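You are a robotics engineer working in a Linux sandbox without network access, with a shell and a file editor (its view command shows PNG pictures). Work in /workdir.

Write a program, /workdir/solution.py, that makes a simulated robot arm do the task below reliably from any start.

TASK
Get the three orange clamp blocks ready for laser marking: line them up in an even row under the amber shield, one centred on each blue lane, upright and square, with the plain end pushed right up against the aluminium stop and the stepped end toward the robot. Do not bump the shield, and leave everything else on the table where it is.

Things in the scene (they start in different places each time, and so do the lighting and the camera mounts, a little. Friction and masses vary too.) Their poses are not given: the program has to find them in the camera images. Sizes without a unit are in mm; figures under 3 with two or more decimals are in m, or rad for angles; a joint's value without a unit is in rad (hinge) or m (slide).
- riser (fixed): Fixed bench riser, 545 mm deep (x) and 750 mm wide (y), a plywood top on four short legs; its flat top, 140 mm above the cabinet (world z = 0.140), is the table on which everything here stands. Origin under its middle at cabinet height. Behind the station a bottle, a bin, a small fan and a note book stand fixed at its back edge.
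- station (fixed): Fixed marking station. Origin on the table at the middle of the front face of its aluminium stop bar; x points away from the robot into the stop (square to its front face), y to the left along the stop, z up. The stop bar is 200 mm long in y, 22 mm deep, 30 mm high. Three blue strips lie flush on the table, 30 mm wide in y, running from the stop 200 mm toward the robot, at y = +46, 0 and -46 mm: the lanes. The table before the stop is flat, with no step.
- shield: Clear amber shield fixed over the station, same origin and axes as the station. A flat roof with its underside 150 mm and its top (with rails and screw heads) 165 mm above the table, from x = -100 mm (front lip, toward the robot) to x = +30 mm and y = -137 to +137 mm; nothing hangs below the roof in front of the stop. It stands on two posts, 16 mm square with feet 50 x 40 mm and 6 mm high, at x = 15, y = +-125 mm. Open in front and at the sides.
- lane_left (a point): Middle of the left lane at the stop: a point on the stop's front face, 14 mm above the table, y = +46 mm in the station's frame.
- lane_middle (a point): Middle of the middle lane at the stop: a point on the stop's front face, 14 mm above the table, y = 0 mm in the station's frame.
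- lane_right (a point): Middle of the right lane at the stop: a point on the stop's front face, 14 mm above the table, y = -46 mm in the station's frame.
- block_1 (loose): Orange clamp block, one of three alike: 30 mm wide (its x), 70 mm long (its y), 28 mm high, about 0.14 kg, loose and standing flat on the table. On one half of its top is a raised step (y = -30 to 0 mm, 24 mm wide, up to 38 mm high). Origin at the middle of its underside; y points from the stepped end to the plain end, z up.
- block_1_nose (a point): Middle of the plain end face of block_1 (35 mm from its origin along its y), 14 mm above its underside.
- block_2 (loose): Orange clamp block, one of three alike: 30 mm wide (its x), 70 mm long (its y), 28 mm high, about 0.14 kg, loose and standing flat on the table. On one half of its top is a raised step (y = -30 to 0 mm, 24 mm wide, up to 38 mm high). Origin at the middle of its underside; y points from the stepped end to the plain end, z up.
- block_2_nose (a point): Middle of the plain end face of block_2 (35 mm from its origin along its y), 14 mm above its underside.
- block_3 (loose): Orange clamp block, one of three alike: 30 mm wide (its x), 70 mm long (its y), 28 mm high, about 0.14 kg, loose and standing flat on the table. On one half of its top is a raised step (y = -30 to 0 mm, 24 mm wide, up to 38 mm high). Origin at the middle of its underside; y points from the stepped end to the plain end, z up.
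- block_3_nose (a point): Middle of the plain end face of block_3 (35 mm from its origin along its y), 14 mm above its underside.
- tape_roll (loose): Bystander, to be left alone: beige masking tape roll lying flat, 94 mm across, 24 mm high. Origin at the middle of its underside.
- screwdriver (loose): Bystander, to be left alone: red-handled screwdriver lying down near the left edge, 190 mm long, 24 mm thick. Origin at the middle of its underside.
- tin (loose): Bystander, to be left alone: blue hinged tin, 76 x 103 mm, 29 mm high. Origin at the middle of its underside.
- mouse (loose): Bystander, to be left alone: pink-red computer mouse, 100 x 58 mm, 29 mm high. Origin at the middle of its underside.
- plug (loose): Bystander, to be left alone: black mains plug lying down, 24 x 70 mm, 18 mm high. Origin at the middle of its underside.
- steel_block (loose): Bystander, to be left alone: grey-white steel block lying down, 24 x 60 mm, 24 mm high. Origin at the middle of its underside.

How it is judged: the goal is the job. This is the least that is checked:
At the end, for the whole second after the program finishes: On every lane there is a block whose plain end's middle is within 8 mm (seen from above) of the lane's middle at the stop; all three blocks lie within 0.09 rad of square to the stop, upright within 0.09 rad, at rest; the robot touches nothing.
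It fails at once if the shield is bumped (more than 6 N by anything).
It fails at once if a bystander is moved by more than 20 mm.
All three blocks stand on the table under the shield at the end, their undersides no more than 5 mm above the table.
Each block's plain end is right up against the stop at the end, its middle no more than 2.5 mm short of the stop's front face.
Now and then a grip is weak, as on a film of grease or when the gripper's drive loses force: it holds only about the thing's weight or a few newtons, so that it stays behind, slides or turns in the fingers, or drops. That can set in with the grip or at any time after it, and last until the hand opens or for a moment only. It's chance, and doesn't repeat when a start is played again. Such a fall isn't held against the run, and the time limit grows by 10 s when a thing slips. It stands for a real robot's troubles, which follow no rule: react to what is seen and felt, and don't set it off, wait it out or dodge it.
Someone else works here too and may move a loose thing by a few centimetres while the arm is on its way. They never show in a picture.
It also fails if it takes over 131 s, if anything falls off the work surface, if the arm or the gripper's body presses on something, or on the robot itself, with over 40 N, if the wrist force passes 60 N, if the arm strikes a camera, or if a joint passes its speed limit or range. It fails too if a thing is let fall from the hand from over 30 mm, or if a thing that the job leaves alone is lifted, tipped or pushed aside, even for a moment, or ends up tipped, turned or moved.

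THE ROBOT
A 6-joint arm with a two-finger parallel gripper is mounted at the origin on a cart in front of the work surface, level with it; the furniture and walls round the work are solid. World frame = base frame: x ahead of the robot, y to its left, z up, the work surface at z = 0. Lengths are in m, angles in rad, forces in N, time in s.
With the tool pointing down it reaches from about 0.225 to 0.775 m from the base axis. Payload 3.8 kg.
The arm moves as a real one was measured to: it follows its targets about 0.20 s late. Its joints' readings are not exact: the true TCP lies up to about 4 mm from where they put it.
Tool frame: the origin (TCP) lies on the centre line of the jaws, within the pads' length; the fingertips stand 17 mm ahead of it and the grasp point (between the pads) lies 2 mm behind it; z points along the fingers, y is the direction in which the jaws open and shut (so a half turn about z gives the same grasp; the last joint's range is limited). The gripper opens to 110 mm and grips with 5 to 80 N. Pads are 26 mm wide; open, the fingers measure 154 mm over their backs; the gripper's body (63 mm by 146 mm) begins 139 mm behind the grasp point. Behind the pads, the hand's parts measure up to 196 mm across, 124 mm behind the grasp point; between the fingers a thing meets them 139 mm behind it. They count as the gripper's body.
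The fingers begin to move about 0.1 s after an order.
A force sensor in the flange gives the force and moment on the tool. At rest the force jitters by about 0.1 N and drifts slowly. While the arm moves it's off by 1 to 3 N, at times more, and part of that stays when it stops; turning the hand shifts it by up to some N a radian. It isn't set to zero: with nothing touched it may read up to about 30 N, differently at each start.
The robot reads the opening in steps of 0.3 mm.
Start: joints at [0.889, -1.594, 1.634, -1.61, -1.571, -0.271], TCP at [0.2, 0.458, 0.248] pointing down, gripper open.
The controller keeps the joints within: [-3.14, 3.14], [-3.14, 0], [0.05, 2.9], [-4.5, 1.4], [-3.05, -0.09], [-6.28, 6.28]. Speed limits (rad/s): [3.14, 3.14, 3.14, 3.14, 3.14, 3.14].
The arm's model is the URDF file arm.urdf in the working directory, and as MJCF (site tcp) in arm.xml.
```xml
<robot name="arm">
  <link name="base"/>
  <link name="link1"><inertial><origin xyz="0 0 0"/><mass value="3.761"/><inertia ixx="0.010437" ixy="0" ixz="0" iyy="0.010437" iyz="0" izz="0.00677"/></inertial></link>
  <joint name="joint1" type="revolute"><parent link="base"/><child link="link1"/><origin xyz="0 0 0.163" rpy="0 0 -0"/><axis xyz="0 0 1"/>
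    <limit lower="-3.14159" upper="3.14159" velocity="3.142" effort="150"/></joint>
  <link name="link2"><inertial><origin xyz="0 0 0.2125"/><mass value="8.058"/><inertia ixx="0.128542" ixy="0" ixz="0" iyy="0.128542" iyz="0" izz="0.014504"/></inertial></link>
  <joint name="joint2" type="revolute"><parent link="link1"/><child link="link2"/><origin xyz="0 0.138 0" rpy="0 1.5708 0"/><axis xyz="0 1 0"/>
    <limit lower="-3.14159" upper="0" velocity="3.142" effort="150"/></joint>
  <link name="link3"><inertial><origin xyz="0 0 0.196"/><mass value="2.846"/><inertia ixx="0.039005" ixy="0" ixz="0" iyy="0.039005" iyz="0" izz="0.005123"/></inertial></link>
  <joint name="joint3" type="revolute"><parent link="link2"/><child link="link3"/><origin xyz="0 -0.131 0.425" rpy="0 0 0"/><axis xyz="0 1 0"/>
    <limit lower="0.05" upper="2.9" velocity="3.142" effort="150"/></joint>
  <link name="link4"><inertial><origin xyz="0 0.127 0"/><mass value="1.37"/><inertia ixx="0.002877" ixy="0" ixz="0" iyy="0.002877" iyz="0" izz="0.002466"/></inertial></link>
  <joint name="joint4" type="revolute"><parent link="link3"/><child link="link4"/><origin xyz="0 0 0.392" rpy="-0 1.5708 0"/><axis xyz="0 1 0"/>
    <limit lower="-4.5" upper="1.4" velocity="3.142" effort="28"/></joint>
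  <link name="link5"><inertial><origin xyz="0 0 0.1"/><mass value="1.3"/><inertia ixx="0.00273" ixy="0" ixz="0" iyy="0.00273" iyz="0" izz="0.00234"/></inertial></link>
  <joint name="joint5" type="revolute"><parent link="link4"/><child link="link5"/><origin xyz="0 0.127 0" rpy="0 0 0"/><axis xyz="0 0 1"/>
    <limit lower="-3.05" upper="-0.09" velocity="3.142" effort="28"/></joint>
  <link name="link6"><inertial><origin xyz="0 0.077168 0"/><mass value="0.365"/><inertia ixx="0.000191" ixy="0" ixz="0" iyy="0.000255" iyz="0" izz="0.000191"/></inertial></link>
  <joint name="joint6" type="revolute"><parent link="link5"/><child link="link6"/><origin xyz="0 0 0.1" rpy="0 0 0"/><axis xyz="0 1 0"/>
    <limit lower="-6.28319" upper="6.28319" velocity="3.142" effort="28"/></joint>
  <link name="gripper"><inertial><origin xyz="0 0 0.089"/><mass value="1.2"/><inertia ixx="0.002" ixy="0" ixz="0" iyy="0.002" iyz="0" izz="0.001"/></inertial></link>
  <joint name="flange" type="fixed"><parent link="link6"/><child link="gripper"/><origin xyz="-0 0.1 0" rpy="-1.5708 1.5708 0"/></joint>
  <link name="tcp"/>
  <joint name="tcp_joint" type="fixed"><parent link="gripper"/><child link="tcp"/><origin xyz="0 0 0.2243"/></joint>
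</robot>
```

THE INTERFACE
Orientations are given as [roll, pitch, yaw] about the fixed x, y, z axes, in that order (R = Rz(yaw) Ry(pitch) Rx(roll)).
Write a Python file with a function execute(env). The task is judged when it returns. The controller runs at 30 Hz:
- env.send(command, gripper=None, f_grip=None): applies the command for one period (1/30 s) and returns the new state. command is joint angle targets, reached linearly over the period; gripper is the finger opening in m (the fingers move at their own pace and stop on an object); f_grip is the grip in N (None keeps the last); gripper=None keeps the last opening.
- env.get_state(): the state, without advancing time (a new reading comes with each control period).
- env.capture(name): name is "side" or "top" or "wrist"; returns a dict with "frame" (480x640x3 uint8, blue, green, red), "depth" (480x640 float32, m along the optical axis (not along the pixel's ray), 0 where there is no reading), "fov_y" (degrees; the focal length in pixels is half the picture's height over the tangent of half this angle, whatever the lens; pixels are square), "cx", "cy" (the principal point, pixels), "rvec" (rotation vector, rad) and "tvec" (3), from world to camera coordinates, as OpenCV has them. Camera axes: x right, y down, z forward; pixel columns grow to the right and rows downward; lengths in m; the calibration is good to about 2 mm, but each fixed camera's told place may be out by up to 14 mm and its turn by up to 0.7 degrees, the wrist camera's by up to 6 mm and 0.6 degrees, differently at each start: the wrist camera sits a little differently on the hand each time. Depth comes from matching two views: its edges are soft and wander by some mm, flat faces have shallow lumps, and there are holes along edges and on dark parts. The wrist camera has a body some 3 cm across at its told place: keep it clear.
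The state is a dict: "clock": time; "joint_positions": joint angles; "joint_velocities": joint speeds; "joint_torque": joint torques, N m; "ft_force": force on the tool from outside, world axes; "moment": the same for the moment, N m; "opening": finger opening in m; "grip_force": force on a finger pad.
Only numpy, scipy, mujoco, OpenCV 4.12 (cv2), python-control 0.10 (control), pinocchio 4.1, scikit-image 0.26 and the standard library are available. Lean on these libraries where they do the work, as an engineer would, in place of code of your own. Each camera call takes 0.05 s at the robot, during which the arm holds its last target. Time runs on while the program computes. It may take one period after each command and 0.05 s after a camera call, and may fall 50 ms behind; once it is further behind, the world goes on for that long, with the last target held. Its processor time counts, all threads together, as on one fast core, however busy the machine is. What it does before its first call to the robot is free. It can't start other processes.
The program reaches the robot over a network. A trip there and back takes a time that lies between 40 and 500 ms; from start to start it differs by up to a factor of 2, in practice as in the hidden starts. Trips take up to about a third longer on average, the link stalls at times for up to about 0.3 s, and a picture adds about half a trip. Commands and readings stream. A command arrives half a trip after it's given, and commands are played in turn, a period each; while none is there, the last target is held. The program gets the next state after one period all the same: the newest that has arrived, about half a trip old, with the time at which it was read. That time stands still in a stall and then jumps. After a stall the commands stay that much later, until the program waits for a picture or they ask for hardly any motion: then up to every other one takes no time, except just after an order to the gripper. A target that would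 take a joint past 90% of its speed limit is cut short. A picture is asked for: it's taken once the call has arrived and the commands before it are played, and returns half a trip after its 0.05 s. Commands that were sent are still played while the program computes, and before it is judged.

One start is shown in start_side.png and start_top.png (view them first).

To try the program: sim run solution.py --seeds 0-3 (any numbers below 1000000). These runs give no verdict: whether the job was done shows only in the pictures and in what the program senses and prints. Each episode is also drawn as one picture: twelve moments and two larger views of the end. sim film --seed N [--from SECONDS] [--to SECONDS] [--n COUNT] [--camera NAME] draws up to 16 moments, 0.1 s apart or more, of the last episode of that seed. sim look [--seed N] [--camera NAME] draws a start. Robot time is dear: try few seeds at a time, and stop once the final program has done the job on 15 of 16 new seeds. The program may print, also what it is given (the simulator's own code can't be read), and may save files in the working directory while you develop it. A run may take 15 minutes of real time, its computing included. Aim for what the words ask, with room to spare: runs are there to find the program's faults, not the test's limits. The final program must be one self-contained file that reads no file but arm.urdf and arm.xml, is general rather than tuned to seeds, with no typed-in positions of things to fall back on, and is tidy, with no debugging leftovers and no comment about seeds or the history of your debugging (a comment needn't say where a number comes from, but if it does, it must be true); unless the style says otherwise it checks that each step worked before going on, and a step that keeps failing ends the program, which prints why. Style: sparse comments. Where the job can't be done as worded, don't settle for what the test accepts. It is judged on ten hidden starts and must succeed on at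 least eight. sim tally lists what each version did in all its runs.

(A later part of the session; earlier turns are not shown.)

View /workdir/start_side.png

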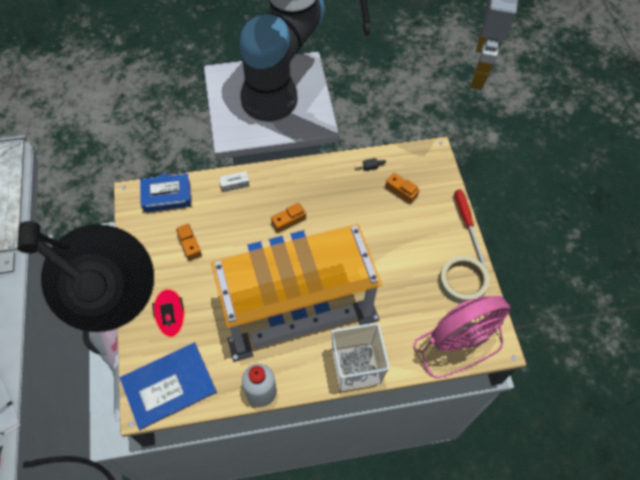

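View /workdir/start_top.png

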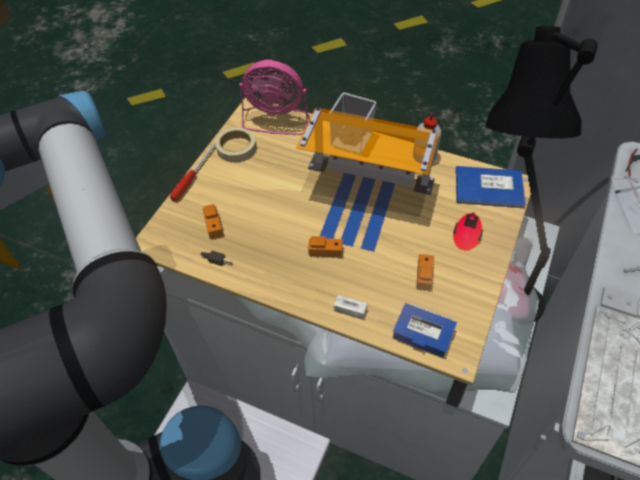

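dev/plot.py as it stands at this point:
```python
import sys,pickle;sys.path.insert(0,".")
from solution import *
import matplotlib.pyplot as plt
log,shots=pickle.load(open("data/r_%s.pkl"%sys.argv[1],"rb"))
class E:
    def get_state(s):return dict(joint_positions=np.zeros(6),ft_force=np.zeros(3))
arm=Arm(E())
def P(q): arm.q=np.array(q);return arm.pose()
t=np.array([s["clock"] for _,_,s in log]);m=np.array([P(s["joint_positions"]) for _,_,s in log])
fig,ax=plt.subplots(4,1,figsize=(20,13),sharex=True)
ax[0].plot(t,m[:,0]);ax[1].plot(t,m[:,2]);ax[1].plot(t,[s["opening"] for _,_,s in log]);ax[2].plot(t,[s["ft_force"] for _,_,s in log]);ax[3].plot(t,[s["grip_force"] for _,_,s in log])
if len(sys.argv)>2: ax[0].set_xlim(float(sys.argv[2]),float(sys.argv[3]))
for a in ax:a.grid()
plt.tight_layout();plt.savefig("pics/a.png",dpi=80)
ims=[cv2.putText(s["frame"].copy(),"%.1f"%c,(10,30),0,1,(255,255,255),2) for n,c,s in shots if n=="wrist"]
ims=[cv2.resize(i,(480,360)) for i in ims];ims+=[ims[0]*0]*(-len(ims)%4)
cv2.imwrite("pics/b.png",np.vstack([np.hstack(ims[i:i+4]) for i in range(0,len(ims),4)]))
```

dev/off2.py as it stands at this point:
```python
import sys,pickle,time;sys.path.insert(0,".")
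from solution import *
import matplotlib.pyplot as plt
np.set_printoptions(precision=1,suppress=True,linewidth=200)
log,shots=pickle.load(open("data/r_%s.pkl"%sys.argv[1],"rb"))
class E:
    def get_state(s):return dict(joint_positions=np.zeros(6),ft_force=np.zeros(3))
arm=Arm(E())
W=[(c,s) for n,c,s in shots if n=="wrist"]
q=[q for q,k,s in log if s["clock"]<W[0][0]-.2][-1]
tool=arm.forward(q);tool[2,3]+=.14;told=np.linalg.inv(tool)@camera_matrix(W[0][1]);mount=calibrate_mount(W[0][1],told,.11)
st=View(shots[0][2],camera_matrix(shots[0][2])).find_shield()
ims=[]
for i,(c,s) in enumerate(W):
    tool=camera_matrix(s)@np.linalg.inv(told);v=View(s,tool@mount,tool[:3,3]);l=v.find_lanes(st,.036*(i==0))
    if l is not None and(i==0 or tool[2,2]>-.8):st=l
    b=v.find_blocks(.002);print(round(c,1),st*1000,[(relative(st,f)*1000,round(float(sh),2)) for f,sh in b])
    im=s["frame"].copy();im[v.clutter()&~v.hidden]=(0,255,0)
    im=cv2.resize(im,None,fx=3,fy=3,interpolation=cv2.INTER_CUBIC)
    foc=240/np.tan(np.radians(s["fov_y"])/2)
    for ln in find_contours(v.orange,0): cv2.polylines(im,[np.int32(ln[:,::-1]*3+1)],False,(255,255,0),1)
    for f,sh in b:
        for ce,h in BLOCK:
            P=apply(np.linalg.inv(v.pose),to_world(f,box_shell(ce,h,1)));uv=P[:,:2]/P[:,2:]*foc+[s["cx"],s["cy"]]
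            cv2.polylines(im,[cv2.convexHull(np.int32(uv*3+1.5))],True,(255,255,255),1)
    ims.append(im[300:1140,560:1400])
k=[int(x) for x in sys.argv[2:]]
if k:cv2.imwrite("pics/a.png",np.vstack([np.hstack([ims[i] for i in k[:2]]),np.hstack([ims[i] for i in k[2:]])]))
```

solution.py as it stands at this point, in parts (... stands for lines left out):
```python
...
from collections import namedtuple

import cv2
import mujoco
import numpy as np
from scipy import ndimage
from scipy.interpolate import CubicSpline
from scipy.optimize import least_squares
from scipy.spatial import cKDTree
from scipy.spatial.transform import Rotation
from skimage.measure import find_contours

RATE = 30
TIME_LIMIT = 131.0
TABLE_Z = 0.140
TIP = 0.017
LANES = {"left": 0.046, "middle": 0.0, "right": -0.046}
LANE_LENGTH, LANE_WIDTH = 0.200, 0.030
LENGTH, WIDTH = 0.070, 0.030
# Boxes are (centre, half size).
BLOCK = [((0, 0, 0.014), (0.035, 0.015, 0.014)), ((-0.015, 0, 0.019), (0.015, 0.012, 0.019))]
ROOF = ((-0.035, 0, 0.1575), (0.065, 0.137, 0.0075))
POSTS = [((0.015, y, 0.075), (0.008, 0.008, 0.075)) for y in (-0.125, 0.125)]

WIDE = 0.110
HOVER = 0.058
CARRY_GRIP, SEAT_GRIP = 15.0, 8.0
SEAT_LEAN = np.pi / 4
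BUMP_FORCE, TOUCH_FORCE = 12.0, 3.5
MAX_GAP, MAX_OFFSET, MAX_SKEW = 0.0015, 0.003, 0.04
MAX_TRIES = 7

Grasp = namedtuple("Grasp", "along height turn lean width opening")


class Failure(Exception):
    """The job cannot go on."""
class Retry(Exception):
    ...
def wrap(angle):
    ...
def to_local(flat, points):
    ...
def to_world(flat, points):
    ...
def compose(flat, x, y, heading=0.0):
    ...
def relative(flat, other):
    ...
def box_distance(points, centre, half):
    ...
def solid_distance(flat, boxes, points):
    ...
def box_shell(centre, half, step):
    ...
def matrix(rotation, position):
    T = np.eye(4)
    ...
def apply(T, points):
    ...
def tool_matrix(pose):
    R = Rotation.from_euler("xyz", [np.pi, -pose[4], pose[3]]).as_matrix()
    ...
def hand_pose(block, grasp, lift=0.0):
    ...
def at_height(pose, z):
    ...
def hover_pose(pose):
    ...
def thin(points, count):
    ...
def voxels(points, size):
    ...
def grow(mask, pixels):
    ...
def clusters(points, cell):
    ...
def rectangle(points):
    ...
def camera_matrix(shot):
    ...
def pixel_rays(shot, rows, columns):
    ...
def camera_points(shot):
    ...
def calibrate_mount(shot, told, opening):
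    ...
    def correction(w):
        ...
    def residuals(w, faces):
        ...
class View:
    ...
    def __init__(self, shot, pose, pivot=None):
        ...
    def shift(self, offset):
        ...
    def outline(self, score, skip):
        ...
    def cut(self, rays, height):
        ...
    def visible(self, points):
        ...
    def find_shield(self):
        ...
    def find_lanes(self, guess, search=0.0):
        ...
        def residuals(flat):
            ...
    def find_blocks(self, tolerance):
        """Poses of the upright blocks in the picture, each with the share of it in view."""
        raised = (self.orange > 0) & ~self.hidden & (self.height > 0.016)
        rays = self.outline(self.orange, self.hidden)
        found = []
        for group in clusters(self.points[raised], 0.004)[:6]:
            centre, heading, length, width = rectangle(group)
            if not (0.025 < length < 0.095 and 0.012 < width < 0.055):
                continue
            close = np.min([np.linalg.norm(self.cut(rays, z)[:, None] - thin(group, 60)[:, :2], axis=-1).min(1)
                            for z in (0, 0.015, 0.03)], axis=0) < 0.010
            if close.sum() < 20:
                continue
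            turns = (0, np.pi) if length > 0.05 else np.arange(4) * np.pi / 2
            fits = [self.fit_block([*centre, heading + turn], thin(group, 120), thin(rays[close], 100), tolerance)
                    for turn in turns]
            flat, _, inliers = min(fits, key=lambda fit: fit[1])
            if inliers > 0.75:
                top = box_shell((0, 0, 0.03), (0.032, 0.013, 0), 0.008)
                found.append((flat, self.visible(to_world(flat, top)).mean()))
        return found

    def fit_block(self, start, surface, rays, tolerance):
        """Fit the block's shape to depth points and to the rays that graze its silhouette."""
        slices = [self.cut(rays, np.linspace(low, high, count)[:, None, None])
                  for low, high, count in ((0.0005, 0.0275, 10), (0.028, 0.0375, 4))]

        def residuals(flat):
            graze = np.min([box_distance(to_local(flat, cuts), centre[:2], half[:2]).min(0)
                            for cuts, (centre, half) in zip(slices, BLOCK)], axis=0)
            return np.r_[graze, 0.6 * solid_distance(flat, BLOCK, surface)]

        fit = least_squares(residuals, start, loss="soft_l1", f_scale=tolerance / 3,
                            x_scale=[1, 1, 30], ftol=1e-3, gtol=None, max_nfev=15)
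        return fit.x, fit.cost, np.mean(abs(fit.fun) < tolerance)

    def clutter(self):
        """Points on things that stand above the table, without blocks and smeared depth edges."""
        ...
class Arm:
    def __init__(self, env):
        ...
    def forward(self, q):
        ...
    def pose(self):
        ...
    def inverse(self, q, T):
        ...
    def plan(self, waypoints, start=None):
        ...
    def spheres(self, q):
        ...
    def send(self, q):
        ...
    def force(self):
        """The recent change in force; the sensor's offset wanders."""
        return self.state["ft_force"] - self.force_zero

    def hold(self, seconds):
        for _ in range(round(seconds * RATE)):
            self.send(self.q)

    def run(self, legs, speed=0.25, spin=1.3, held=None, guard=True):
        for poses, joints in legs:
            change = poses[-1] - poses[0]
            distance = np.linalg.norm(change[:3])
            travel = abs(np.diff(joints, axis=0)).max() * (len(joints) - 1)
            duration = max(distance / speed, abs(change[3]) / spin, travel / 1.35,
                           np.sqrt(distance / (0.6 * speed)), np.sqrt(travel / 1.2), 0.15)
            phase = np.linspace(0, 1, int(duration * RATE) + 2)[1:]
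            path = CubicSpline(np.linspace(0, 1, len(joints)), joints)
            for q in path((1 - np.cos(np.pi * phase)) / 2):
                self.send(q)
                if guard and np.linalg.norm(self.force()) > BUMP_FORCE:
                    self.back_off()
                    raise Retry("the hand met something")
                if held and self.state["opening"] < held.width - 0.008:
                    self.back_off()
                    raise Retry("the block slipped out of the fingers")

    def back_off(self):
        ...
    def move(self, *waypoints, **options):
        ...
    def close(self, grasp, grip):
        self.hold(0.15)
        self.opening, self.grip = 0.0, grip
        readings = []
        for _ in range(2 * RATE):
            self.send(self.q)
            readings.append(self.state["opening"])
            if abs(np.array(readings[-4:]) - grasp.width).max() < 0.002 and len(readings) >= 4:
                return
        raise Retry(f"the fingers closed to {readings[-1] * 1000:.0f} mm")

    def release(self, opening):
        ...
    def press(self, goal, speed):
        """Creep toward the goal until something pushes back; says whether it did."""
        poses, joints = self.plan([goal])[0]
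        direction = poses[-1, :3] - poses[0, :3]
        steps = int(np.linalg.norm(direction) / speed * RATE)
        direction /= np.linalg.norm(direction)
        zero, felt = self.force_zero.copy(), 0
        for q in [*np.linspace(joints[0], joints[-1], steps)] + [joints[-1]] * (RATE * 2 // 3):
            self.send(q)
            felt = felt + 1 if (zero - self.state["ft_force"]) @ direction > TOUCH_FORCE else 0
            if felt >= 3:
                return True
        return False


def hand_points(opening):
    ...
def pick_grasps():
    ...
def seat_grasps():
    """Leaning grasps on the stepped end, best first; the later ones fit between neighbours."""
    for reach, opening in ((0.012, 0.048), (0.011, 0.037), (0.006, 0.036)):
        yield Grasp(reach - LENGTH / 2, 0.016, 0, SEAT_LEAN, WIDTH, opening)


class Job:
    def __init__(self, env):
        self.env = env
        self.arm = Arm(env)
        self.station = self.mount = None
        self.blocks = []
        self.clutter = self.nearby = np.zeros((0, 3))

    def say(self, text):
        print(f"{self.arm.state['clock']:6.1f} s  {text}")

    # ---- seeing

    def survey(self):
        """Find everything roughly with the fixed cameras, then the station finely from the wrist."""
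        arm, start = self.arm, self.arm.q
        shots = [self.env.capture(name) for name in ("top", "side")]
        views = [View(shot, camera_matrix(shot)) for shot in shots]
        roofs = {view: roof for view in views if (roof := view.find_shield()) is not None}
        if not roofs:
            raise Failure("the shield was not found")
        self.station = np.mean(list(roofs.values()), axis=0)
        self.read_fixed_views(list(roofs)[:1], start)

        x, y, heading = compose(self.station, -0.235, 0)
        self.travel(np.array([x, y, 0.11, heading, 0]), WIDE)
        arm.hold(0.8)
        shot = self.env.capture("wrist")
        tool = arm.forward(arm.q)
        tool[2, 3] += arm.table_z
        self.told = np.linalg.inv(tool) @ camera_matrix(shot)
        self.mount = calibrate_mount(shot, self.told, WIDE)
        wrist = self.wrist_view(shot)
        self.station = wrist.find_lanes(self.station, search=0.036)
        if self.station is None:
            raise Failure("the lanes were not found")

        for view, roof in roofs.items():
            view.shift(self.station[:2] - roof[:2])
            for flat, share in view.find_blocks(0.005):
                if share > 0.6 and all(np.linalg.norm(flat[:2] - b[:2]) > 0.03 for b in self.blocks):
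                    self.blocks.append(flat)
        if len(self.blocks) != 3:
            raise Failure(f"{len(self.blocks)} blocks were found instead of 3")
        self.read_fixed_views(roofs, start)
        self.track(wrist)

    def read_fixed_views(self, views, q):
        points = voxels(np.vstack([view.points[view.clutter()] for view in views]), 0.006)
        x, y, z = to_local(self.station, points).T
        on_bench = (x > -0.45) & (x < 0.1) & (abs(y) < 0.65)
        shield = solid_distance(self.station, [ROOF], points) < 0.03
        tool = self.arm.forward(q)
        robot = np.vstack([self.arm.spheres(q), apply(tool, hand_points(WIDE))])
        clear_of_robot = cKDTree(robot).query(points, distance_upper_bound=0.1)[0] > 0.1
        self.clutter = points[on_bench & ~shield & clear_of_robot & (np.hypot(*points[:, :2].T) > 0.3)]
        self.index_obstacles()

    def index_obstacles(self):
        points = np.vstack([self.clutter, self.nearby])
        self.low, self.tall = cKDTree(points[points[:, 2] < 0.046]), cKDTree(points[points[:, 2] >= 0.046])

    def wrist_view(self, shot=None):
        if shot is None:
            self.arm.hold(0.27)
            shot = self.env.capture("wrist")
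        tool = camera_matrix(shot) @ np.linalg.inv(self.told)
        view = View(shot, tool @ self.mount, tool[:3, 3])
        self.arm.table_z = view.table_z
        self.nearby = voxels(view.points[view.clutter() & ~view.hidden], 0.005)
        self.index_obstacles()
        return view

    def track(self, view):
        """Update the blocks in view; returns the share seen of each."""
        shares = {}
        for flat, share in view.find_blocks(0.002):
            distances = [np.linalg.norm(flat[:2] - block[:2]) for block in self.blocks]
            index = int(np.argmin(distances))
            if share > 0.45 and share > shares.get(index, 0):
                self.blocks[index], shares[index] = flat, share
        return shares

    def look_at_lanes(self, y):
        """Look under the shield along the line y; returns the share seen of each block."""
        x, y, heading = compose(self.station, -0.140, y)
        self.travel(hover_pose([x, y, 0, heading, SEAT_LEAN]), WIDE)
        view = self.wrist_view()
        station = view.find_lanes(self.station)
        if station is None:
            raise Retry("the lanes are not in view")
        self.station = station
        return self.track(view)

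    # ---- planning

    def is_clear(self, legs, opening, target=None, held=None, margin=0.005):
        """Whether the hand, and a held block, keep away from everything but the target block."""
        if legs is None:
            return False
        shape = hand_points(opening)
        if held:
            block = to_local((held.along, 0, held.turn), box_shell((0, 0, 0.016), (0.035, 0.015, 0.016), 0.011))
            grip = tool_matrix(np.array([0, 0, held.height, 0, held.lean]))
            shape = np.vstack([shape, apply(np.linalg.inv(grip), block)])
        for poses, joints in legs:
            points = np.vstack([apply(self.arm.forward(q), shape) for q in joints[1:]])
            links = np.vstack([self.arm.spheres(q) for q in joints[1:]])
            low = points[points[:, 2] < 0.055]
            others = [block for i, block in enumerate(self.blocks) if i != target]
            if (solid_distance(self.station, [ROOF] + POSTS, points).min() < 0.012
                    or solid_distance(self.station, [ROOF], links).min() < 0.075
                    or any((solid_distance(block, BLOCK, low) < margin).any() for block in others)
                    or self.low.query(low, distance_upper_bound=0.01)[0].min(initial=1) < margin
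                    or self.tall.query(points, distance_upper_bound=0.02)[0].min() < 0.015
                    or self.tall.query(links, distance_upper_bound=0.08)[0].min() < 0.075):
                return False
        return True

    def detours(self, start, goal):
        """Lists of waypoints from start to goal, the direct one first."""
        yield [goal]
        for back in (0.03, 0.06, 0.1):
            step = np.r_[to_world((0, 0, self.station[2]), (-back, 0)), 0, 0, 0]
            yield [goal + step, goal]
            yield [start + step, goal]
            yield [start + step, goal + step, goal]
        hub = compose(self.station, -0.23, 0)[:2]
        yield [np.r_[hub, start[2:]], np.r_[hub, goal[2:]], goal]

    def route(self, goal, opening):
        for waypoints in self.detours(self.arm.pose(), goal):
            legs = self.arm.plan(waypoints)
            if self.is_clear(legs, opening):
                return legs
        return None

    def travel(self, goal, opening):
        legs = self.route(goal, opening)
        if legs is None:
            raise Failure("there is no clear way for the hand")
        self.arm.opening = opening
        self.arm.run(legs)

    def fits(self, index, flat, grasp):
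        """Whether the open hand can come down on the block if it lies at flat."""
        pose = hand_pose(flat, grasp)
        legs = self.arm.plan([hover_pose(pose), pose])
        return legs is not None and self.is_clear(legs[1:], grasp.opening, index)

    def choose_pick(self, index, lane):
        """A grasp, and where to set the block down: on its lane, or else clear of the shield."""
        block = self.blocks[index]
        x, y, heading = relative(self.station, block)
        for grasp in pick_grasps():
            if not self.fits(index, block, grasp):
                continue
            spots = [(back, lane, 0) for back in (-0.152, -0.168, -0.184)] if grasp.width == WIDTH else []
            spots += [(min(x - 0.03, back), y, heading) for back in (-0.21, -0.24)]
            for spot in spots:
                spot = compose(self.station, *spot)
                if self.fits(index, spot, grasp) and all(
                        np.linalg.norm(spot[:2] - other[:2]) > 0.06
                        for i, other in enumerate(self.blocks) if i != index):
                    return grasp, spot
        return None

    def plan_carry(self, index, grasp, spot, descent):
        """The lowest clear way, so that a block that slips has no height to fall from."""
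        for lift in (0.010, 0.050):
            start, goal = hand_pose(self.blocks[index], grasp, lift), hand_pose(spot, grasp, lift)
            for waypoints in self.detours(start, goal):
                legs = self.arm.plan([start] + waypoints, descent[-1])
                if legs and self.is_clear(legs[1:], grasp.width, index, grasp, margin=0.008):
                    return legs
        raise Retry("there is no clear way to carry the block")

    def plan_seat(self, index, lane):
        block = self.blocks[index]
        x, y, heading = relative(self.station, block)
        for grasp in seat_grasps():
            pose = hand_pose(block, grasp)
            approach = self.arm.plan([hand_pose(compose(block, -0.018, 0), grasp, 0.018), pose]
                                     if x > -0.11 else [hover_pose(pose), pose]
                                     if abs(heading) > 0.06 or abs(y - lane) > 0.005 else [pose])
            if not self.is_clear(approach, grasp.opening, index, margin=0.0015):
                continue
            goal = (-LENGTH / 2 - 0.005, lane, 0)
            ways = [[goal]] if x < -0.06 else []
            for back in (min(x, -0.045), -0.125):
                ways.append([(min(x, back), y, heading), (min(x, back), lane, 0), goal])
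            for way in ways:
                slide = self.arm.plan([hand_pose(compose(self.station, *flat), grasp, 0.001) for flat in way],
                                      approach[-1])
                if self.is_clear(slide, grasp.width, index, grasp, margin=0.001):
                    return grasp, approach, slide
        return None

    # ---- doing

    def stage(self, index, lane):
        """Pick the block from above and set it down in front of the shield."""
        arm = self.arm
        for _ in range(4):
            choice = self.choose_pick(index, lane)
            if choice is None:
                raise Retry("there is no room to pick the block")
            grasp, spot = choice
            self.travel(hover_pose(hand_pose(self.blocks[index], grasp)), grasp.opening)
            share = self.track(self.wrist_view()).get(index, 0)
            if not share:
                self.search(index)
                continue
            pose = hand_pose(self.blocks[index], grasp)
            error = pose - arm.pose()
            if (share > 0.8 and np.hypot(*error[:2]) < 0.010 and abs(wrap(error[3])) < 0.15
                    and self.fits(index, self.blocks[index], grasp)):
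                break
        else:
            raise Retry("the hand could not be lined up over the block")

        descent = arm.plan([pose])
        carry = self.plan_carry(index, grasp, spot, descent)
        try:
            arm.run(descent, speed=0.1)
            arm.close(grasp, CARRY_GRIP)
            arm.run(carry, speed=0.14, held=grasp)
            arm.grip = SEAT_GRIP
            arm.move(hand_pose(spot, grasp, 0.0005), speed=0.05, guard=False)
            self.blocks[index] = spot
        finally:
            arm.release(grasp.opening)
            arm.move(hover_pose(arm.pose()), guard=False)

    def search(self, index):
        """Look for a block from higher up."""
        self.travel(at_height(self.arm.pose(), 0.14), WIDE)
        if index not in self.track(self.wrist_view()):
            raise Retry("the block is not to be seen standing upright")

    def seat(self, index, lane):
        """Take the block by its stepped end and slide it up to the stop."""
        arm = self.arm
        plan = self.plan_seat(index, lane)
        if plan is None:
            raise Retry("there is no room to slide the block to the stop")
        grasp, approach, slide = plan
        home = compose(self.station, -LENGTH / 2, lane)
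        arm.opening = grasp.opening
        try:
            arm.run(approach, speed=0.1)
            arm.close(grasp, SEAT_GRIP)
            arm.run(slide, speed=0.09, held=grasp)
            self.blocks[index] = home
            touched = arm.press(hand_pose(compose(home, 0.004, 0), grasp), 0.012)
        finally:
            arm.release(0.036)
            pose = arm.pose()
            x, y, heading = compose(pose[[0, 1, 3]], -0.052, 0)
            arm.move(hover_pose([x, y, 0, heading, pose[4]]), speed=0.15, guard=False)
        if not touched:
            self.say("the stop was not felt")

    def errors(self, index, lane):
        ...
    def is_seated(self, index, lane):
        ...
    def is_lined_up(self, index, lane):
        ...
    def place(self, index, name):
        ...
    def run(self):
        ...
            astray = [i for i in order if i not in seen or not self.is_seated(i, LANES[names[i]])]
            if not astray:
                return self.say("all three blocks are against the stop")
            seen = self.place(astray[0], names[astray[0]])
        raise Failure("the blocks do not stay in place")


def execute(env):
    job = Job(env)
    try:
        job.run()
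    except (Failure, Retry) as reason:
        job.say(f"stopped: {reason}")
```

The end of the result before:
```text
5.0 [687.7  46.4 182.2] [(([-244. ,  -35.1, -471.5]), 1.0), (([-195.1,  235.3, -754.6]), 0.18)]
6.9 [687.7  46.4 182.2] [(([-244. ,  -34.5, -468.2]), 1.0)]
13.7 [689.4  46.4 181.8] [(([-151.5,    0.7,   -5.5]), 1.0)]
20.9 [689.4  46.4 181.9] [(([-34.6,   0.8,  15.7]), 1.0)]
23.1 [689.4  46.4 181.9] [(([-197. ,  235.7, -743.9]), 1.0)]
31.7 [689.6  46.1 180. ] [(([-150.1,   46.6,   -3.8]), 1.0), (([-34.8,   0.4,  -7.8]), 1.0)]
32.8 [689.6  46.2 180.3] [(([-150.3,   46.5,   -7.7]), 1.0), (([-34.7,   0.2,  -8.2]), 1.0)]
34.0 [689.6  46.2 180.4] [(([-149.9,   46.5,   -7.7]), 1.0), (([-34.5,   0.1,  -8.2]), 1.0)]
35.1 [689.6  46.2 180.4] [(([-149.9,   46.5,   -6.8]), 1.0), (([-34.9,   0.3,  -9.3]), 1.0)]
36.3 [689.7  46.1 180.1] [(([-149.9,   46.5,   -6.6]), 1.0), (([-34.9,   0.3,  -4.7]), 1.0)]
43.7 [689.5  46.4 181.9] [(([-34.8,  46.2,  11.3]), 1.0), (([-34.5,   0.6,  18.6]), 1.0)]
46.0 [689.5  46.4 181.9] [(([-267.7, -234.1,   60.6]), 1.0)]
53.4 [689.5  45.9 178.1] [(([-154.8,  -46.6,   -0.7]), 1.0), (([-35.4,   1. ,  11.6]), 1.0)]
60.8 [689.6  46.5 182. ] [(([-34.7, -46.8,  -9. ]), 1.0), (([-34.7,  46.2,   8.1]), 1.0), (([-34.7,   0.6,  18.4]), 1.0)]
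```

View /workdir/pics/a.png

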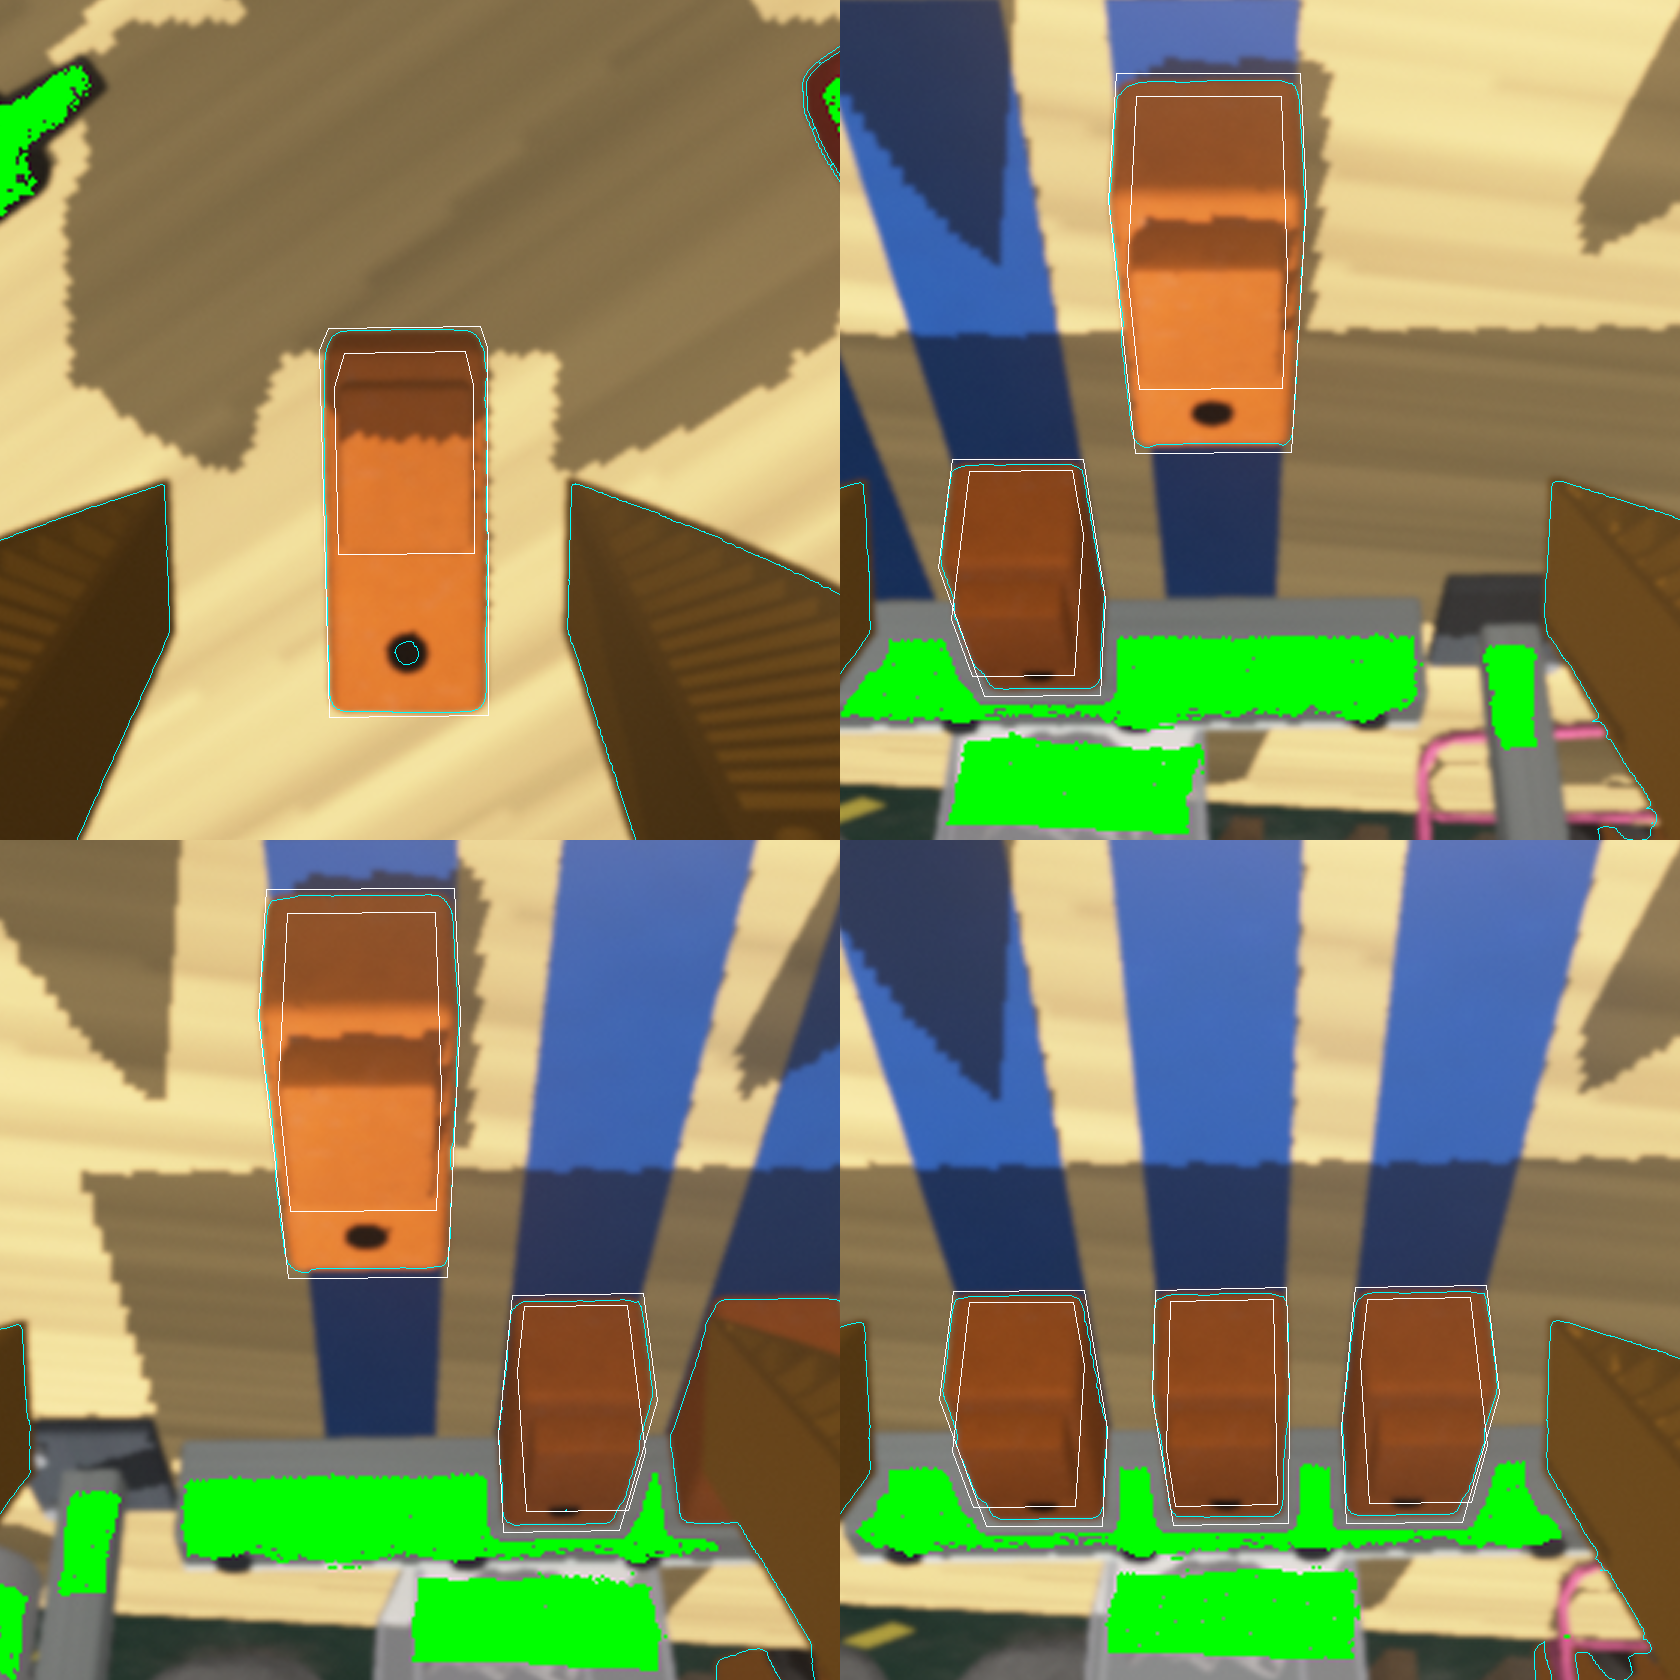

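```bash
cd /workdir; python - <<'E'
s=open("solution.py").read()
def rep(a,b):
    global s
    assert s.count(a)==1,(a,s.count(a));s=s.replace(a,b)
def between(a,b,new):
    global s
    i=s.index(a);j=s.index(b,i);s=s[:i]+new+s[j:]
between("        slices = [self.cut(rays","        fit = least_squares(residuals, start",'''        slices = []
        for (centre, half), heights in zip(BLOCK, SLICES):
            inset = np.maximum(abs(heights - centre[2]) - (half[2] - ROUNDING), 0)
            slices.append((self.cut(rays, heights[:, None, None]), centre[:2], np.subtract(half[:2], ROUNDING),
                           np.sqrt(ROUNDING ** 2 - inset[:, None] ** 2)))

        def residuals(flat):
            graze = np.vstack([box_distance(to_local(flat, cuts), centre, half) - radius
                               for cuts, centre, half, radius in slices]).min(0)
            return np.r_[graze, 0.6 * solid_distance(flat, BLOCK, surface)]

''')
rep('''POSTS = [''','''STOP = ((0.011, 0, 0.015), (0.011, 0.100, 0.015))
POSTS = [''')
rep('''
WIDE = 0.110''','''ROUNDING = 0.0025
SLICES = [np.array([0.3, 1, 2.5, 6, 10, 14, 18, 22, 25.5, 27, 27.7]) / 1000,
          np.array([29, 32, 35.5, 37, 37.7]) / 1000]

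WIDE = 0.110''')
rep('''        points = np.vstack([self.clutter, self.nearby])
''','''        points = np.vstack([self.clutter, self.nearby])
        points = points[solid_distance(self.station, [STOP], points) > 0.02]
''')
rep('''guard=True):
        for poses, joints in legs:
            change = poses[-1] - poses[0]
''','''guard=True):
        for poses, joints in legs:
            change = poses[-1] - poses[0]
            limit = BUMP_FORCE + 8 * min(abs(change[3:]).sum(), 2) if guard else np.inf
''')
rep("if guard and np.linalg.norm(self.force()) > BUMP_FORCE:","if np.linalg.norm(self.force()) > limit:")
rep("grasp.width).max() < 0.002","grasp.width).max() < 0.0035")
rep("[joints[-1]] * (RATE * 2 // 3)","[joints[-1]] * RATE")
rep('''    for reach, opening in ((0.012, 0.048), (0.011, 0.037), (0.006, 0.036)):
        yield Grasp(reach - LENGTH / 2, 0.016, 0, SEAT_LEAN, WIDTH, opening)''','''    for reach, opening in ((0.008, 0.048), (0.007, 0.037), (0.004, 0.035)):
        yield Grasp(reach - LENGTH / 2, 0.017, 0, SEAT_LEAN, WIDTH, opening)''')
rep("compose(home, 0.004, 0), grasp), 0.012)","compose(home, 0.003, 0), grasp), 0.010)")
rep("arm.release(0.036)","arm.release(0.034)")
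rep("from scipy.optimize import least_squares","from scipy.optimize import least_squares, linear_sum_assignment")
between("    def track(self, view):","    # ---- planning",'''    def track(self, view):
        """Update the blocks in view; returns the share seen of each."""
        found = [(flat, share) for flat, share in view.find_blocks(0.002) if share > 0.45]
        distance = np.array([[np.linalg.norm(flat[:2] - block[:2]) for block in self.blocks]
                             for flat, _ in found]).reshape(-1, len(self.blocks))
        shares = {}
        for row, index in zip(*linear_sum_assignment(np.sqrt(distance))):
            flat, shares[index] = found[row]
            if shares[index] > 0.8 or distance[row, index] > 0.005:
                self.blocks[index] = flat
        return shares

    def look_at_lanes(self, y):
        """Look under the shield along the line y; returns the share seen of each block."""
        x, y, heading = compose(self.station, -0.140, y)
        self.travel(hover_pose([x, y, 0, heading, SEAT_LEAN]), WIDE)
        view = self.wrist_view()
        station = view.find_lanes(self.station, search=0.004)
        if station is None:
            raise Retry("the lanes are not in view")
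        self.station = station
        return self.track(view)

    def inspect(self):
        """Find out which blocks are in place."""
        seen = self.look_at_lanes(0)
        self.done = {index for index in seen if self.is_seated(index)}

    def errors(self, index):
        """A block's gap to the stop, offset from its lane and skew."""
        x, y, skew = relative(self.station, compose(self.blocks[index], LENGTH / 2, 0))
        return -x, y - self.lane(index), skew

    def lane(self, index):
        return LANES[self.names[index]]

    def is_seated(self, index):
        gap, offset, skew = self.errors(index)
        return gap < MAX_GAP and abs(offset) < MAX_OFFSET and abs(skew) < MAX_SKEW

    def is_lined_up(self, index):
        gap, offset, skew = self.errors(index)
        return gap < 0.16 and abs(offset) < 0.025 and abs(skew) < 0.3

''')
rep("        self.blocks = []\n","        self.blocks, self.names, self.done = [], {}, set()\n")
rep("def choose_pick(self, index, lane):","def choose_pick(self, index):")
rep("        block = self.blocks[index]\n        x, y, heading = relative(self.station, block)\n        for grasp in pick_grasps():","        block, lane = self.blocks[index], self.lane(index)\n        x, y, heading = relative(self.station, block)\n        for grasp in pick_grasps():")
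between("    def plan_seat(","    # ---- doing",'''    def plan_seat(self, index):
        """A leaning grasp, the way to it and the way to just short of the stop; None without room."""
        block, lane = self.blocks[index], self.lane(index)
        x, y, heading = relative(self.station, block)
        if x < -0.2 or abs(y) > 0.12 or abs(heading) > 0.8:
            return None
        goal = (-LENGTH / 2 - 0.005, lane, 0)
        ways = [[goal]] if x < -0.11 else []
        for back in (min(x, -0.045), min(x, -0.125)):
            drawn = compose((x, y, heading), (back - x) / np.cos(heading), 0)
            ways.append([drawn, (back, lane, 0), goal])
        for grasp in seat_grasps():
            pose = hand_pose(block, grasp)
            behind = hand_pose(compose(block, -0.02, 0), grasp, 0.02)
            approach = self.arm.plan([hover_pose(pose), pose] if x < -0.11 else [hover_pose(behind), behind, pose]
                                     if x < -0.08 else [behind, pose])
            if not self.is_clear(approach, grasp.opening, index, margin=0.0015):
                continue
            for way in ways:
                slide = self.arm.plan([hand_pose(compose(self.station, *flat), grasp, 0.001) for flat in way],
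                                      approach[-1])
                if self.is_clear(slide, grasp.width, index, grasp, margin=0.001):
                    return grasp, approach, slide
        return None

''')
rep("def stage(self, index, lane):","def stage(self, index):")
rep("self.choose_pick(index, lane)","self.choose_pick(index)")
between("        descent = arm.plan([pose])","    def search(",'''        descent = arm.plan([pose])
        carry = self.plan_carry(index, grasp, spot, descent)
        try:
            arm.run(descent, speed=0.08)
            arm.close(grasp, CARRY_GRIP)
            arm.run(carry, speed=0.12, held=grasp)
        finally:
            x, y, _, heading, _ = pose = arm.pose()
            self.blocks[index] = compose((x, y, heading - grasp.turn), -grasp.along, 0)
            if arm.opening == 0 and arm.state["opening"] > grasp.width / 2:
                arm.grip = SEAT_GRIP
                arm.move(at_height(pose, grasp.height + 0.0005), speed=0.05, guard=False)
            arm.release(grasp.opening)
            arm.move(hover_pose(pose), guard=False)

''')
between("    def seat(self","def execute",'''    def seat(self, index, grasp, approach, slide):
        """Take the block by its stepped end and slide it up to the stop."""
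        arm = self.arm
        home = compose(self.station, -LENGTH / 2, self.lane(index))
        arm.opening = grasp.opening
        try:
            arm.run(approach, speed=0.1)
            arm.close(grasp, SEAT_GRIP)
            arm.run(slide, speed=0.08, held=grasp)
            self.blocks[index] = home
            if not arm.press(hand_pose(compose(home, 0.003, 0), grasp), 0.010):
                self.say("the stop was not felt")
        finally:
            arm.release(arm.opening or 0.034)
            pose = arm.pose()
            x, y, heading = compose(pose[[0, 1, 3]], -0.052, 0)
            arm.move(hover_pose([x, y, 0, heading, pose[4]]), speed=0.12, guard=False)

    def wants_seating(self, index):
        return self.is_lined_up(index) or self.choose_pick(index) is None

    def advance(self, index):
        """Take the next step with a block, starting from what is seen of it."""
        if self.wants_seating(index):
            seen = self.look_at_lanes(self.lane(index))
            moved = {i for i in self.done if i in seen and not self.is_seated(i)}
            if moved or self.is_seated(index):
                return self.inspect()
            if index not in seen:
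                return self.search(index)
            plan = self.wants_seating(index) and self.plan_seat(index)
            if plan:
                self.seat(index, *plan)
                return self.inspect()
        self.stage(index)

    def run(self):
        self.survey()
        spots = [relative(self.station, block) for block in self.blocks]
        self.names = dict(zip(sorted(range(3), key=lambda i: -spots[i][1]), LANES))
        order = sorted(self.names, key=lambda i: np.hypot(spots[i][0] + 0.1, spots[i][1]))
        steps = dict.fromkeys(order, 0)
        while len(self.done) < len(order):
            index = next(i for i in order if i not in self.done)
            steps[index] += 1
            if steps[index] > MAX_STEPS:
                raise Failure(f"the block for the {self.names[index]} lane is not in place after {MAX_STEPS} steps")
            try:
                self.advance(index)
            except Retry as reason:
                self.say(f"{self.names[index]} lane: {reason}")
        for index, name in self.names.items():
            gap, offset, skew = self.errors(index)
            self.say(f"{name} lane done: gap {gap * 1000:.1f} mm, offset {offset * 1000:.1f} mm, skew {skew:.3f} rad")


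''')
rep("MAX_TRIES = 7","MAX_STEPS = 9")
rep("TIME_LIMIT = 131.0\n","")
open("solution.py","w").write(s)
E
cat >> dev/off2.py <<'E'
fig,ax=plt.subplots(1,2,figsize=(20,12))
for a,(n,c,s) in zip(ax,shots[:2]):
    v=View(s,camera_matrix(s));P=v.points[v.clutter()];a.scatter(P[:,0],P[:,1],c=P[:,2],s=3,vmax=.1,cmap="turbo");a.set_xlim(.2,.9);a.set_ylim(-.55,.55);a.set_aspect("equal")
    for f,_ in v.find_blocks(.005):a.plot(*to_world(f,[(.035,.015),(.035,-.015),(-.035,-.015),(-.035,.015),(.035,.015)]).T)
plt.tight_layout();plt.savefig("pics/b.png",dpi=70)
E
sed 's/            if inliers > 0.75:/            print("   inl %.2f"%inliers,[round(f[1]*1e6) for f in fits])\n&/' solution.py > /tmp/solution.py; sed 's#insert(0,".")#insert(0,"/tmp")#' dev/off2.py > /tmp/o2.py; python /tmp/o2.py 17725 4 5 12 13 | sed 's/array//g'
```

View /workdir/pics/b.png

```text
   inl 0.96 [263, 80]
   inl 1.00 [51, 198, 13, 499]
5.0 [687.7  46.4 182.2] [(([-243.9,  -35.3, -468.4]), 1.0), (([-195.7,  234.8, -754.1]), 0.18)]
   inl 0.95 [359, 104]
6.9 [687.7  46.4 182.2] [(([-243.8,  -34.7, -469.4]), 1.0)]
   inl 0.95 [88, 323]
13.7 [689.4  46.4 181.8] [(([-151.6,    0.7,   -4.9]), 1.0)]
   inl 0.94 [46, 221]
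20.9 [689.4  46.4 181.9] [(([-34.7,   0.5,  11.8]), 1.0)]
   inl 0.96 [246, 74]
23.1 [689.4  46.4 181.9] [(([-196.9,  235.6, -747. ]), 1.0)]
   inl 1.00 [20, 220]
   inl 0.92 [53, 230]
31.7 [689.6  46.1 180. ] [(([-150.2,   46.5,   -4.4]), 1.0), (([-35. ,   0.5,   2.5]), 1.0)]
   inl 1.00 [21, 272]
   inl 0.92 [50, 223]
32.8 [689.6  46.2 180.3] [(([-150.4,   46.5,   -5.3]), 1.0), (([-34.8,   0.3,   0.8]), 1.0)]
   inl 0.98 [24, 281]
   inl 0.94 [39, 195]
34.0 [689.6  46.2 180.4] [(([-150.1,   46.5,   -6.8]), 1.0), (([-34.9,   0.3,  -0.1]), 1.0)]
   inl 0.99 [23, 223]
   inl 0.92 [49, 225]
35.1 [689.6  46.2 180.4] [(([-150.2,   46.5,   -5.6]), 1.0), (([-35.2,   0.4,   0.5]), 1.0)]
   inl 0.99 [23, 239]
   inl 0.92 [51, 230]
36.3 [689.7  46.1 180.1] [(([-150.2,   46.6,   -3.4]), 1.0), (([-35.1,   0.4,   3.3]), 1.0)]
   inl 0.94 [46, 221]
   inl 0.95 [42, 211]
43.7 [689.5  46.4 181.9] [(([-34.9,  46.2,   1.8]), 1.0), (([-34.7,   0.4,  13.4]), 1.0)]
   inl 0.95 [95, 292]
46.0 [689.5  46.4 181.9] [(([-267.3, -234.2,   61.1]), 1.0)]
   inl 0.99 [23, 285]
   inl 0.87 [109, 291]
53.4 [689.5  45.9 178.1] [(([-155.2,  -46.7,    1.3]), 1.0), (([-35.4,   0.9,   3.4]), 1.0)]
   inl 0.94 [43, 195]
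   inl 0.95 [45, 184]
   inl 0.94 [40, 207]
60.8 [689.6  46.5 182. ] [(([-34.9, -46.6,   0.9]), 1.0), (([-35. ,  46.2,   0. ]), 1.0), (([-35. ,   0.3,   8.2]), 1.0)]
   inl 1.00 [487, 167]
   inl 1.00 [453, 146]
   inl 1.00 [133, 261]
   inl 1.00 [179, 314]
   inl 1.00 [335, 170]
   inl 1.00 [263, 209]
```

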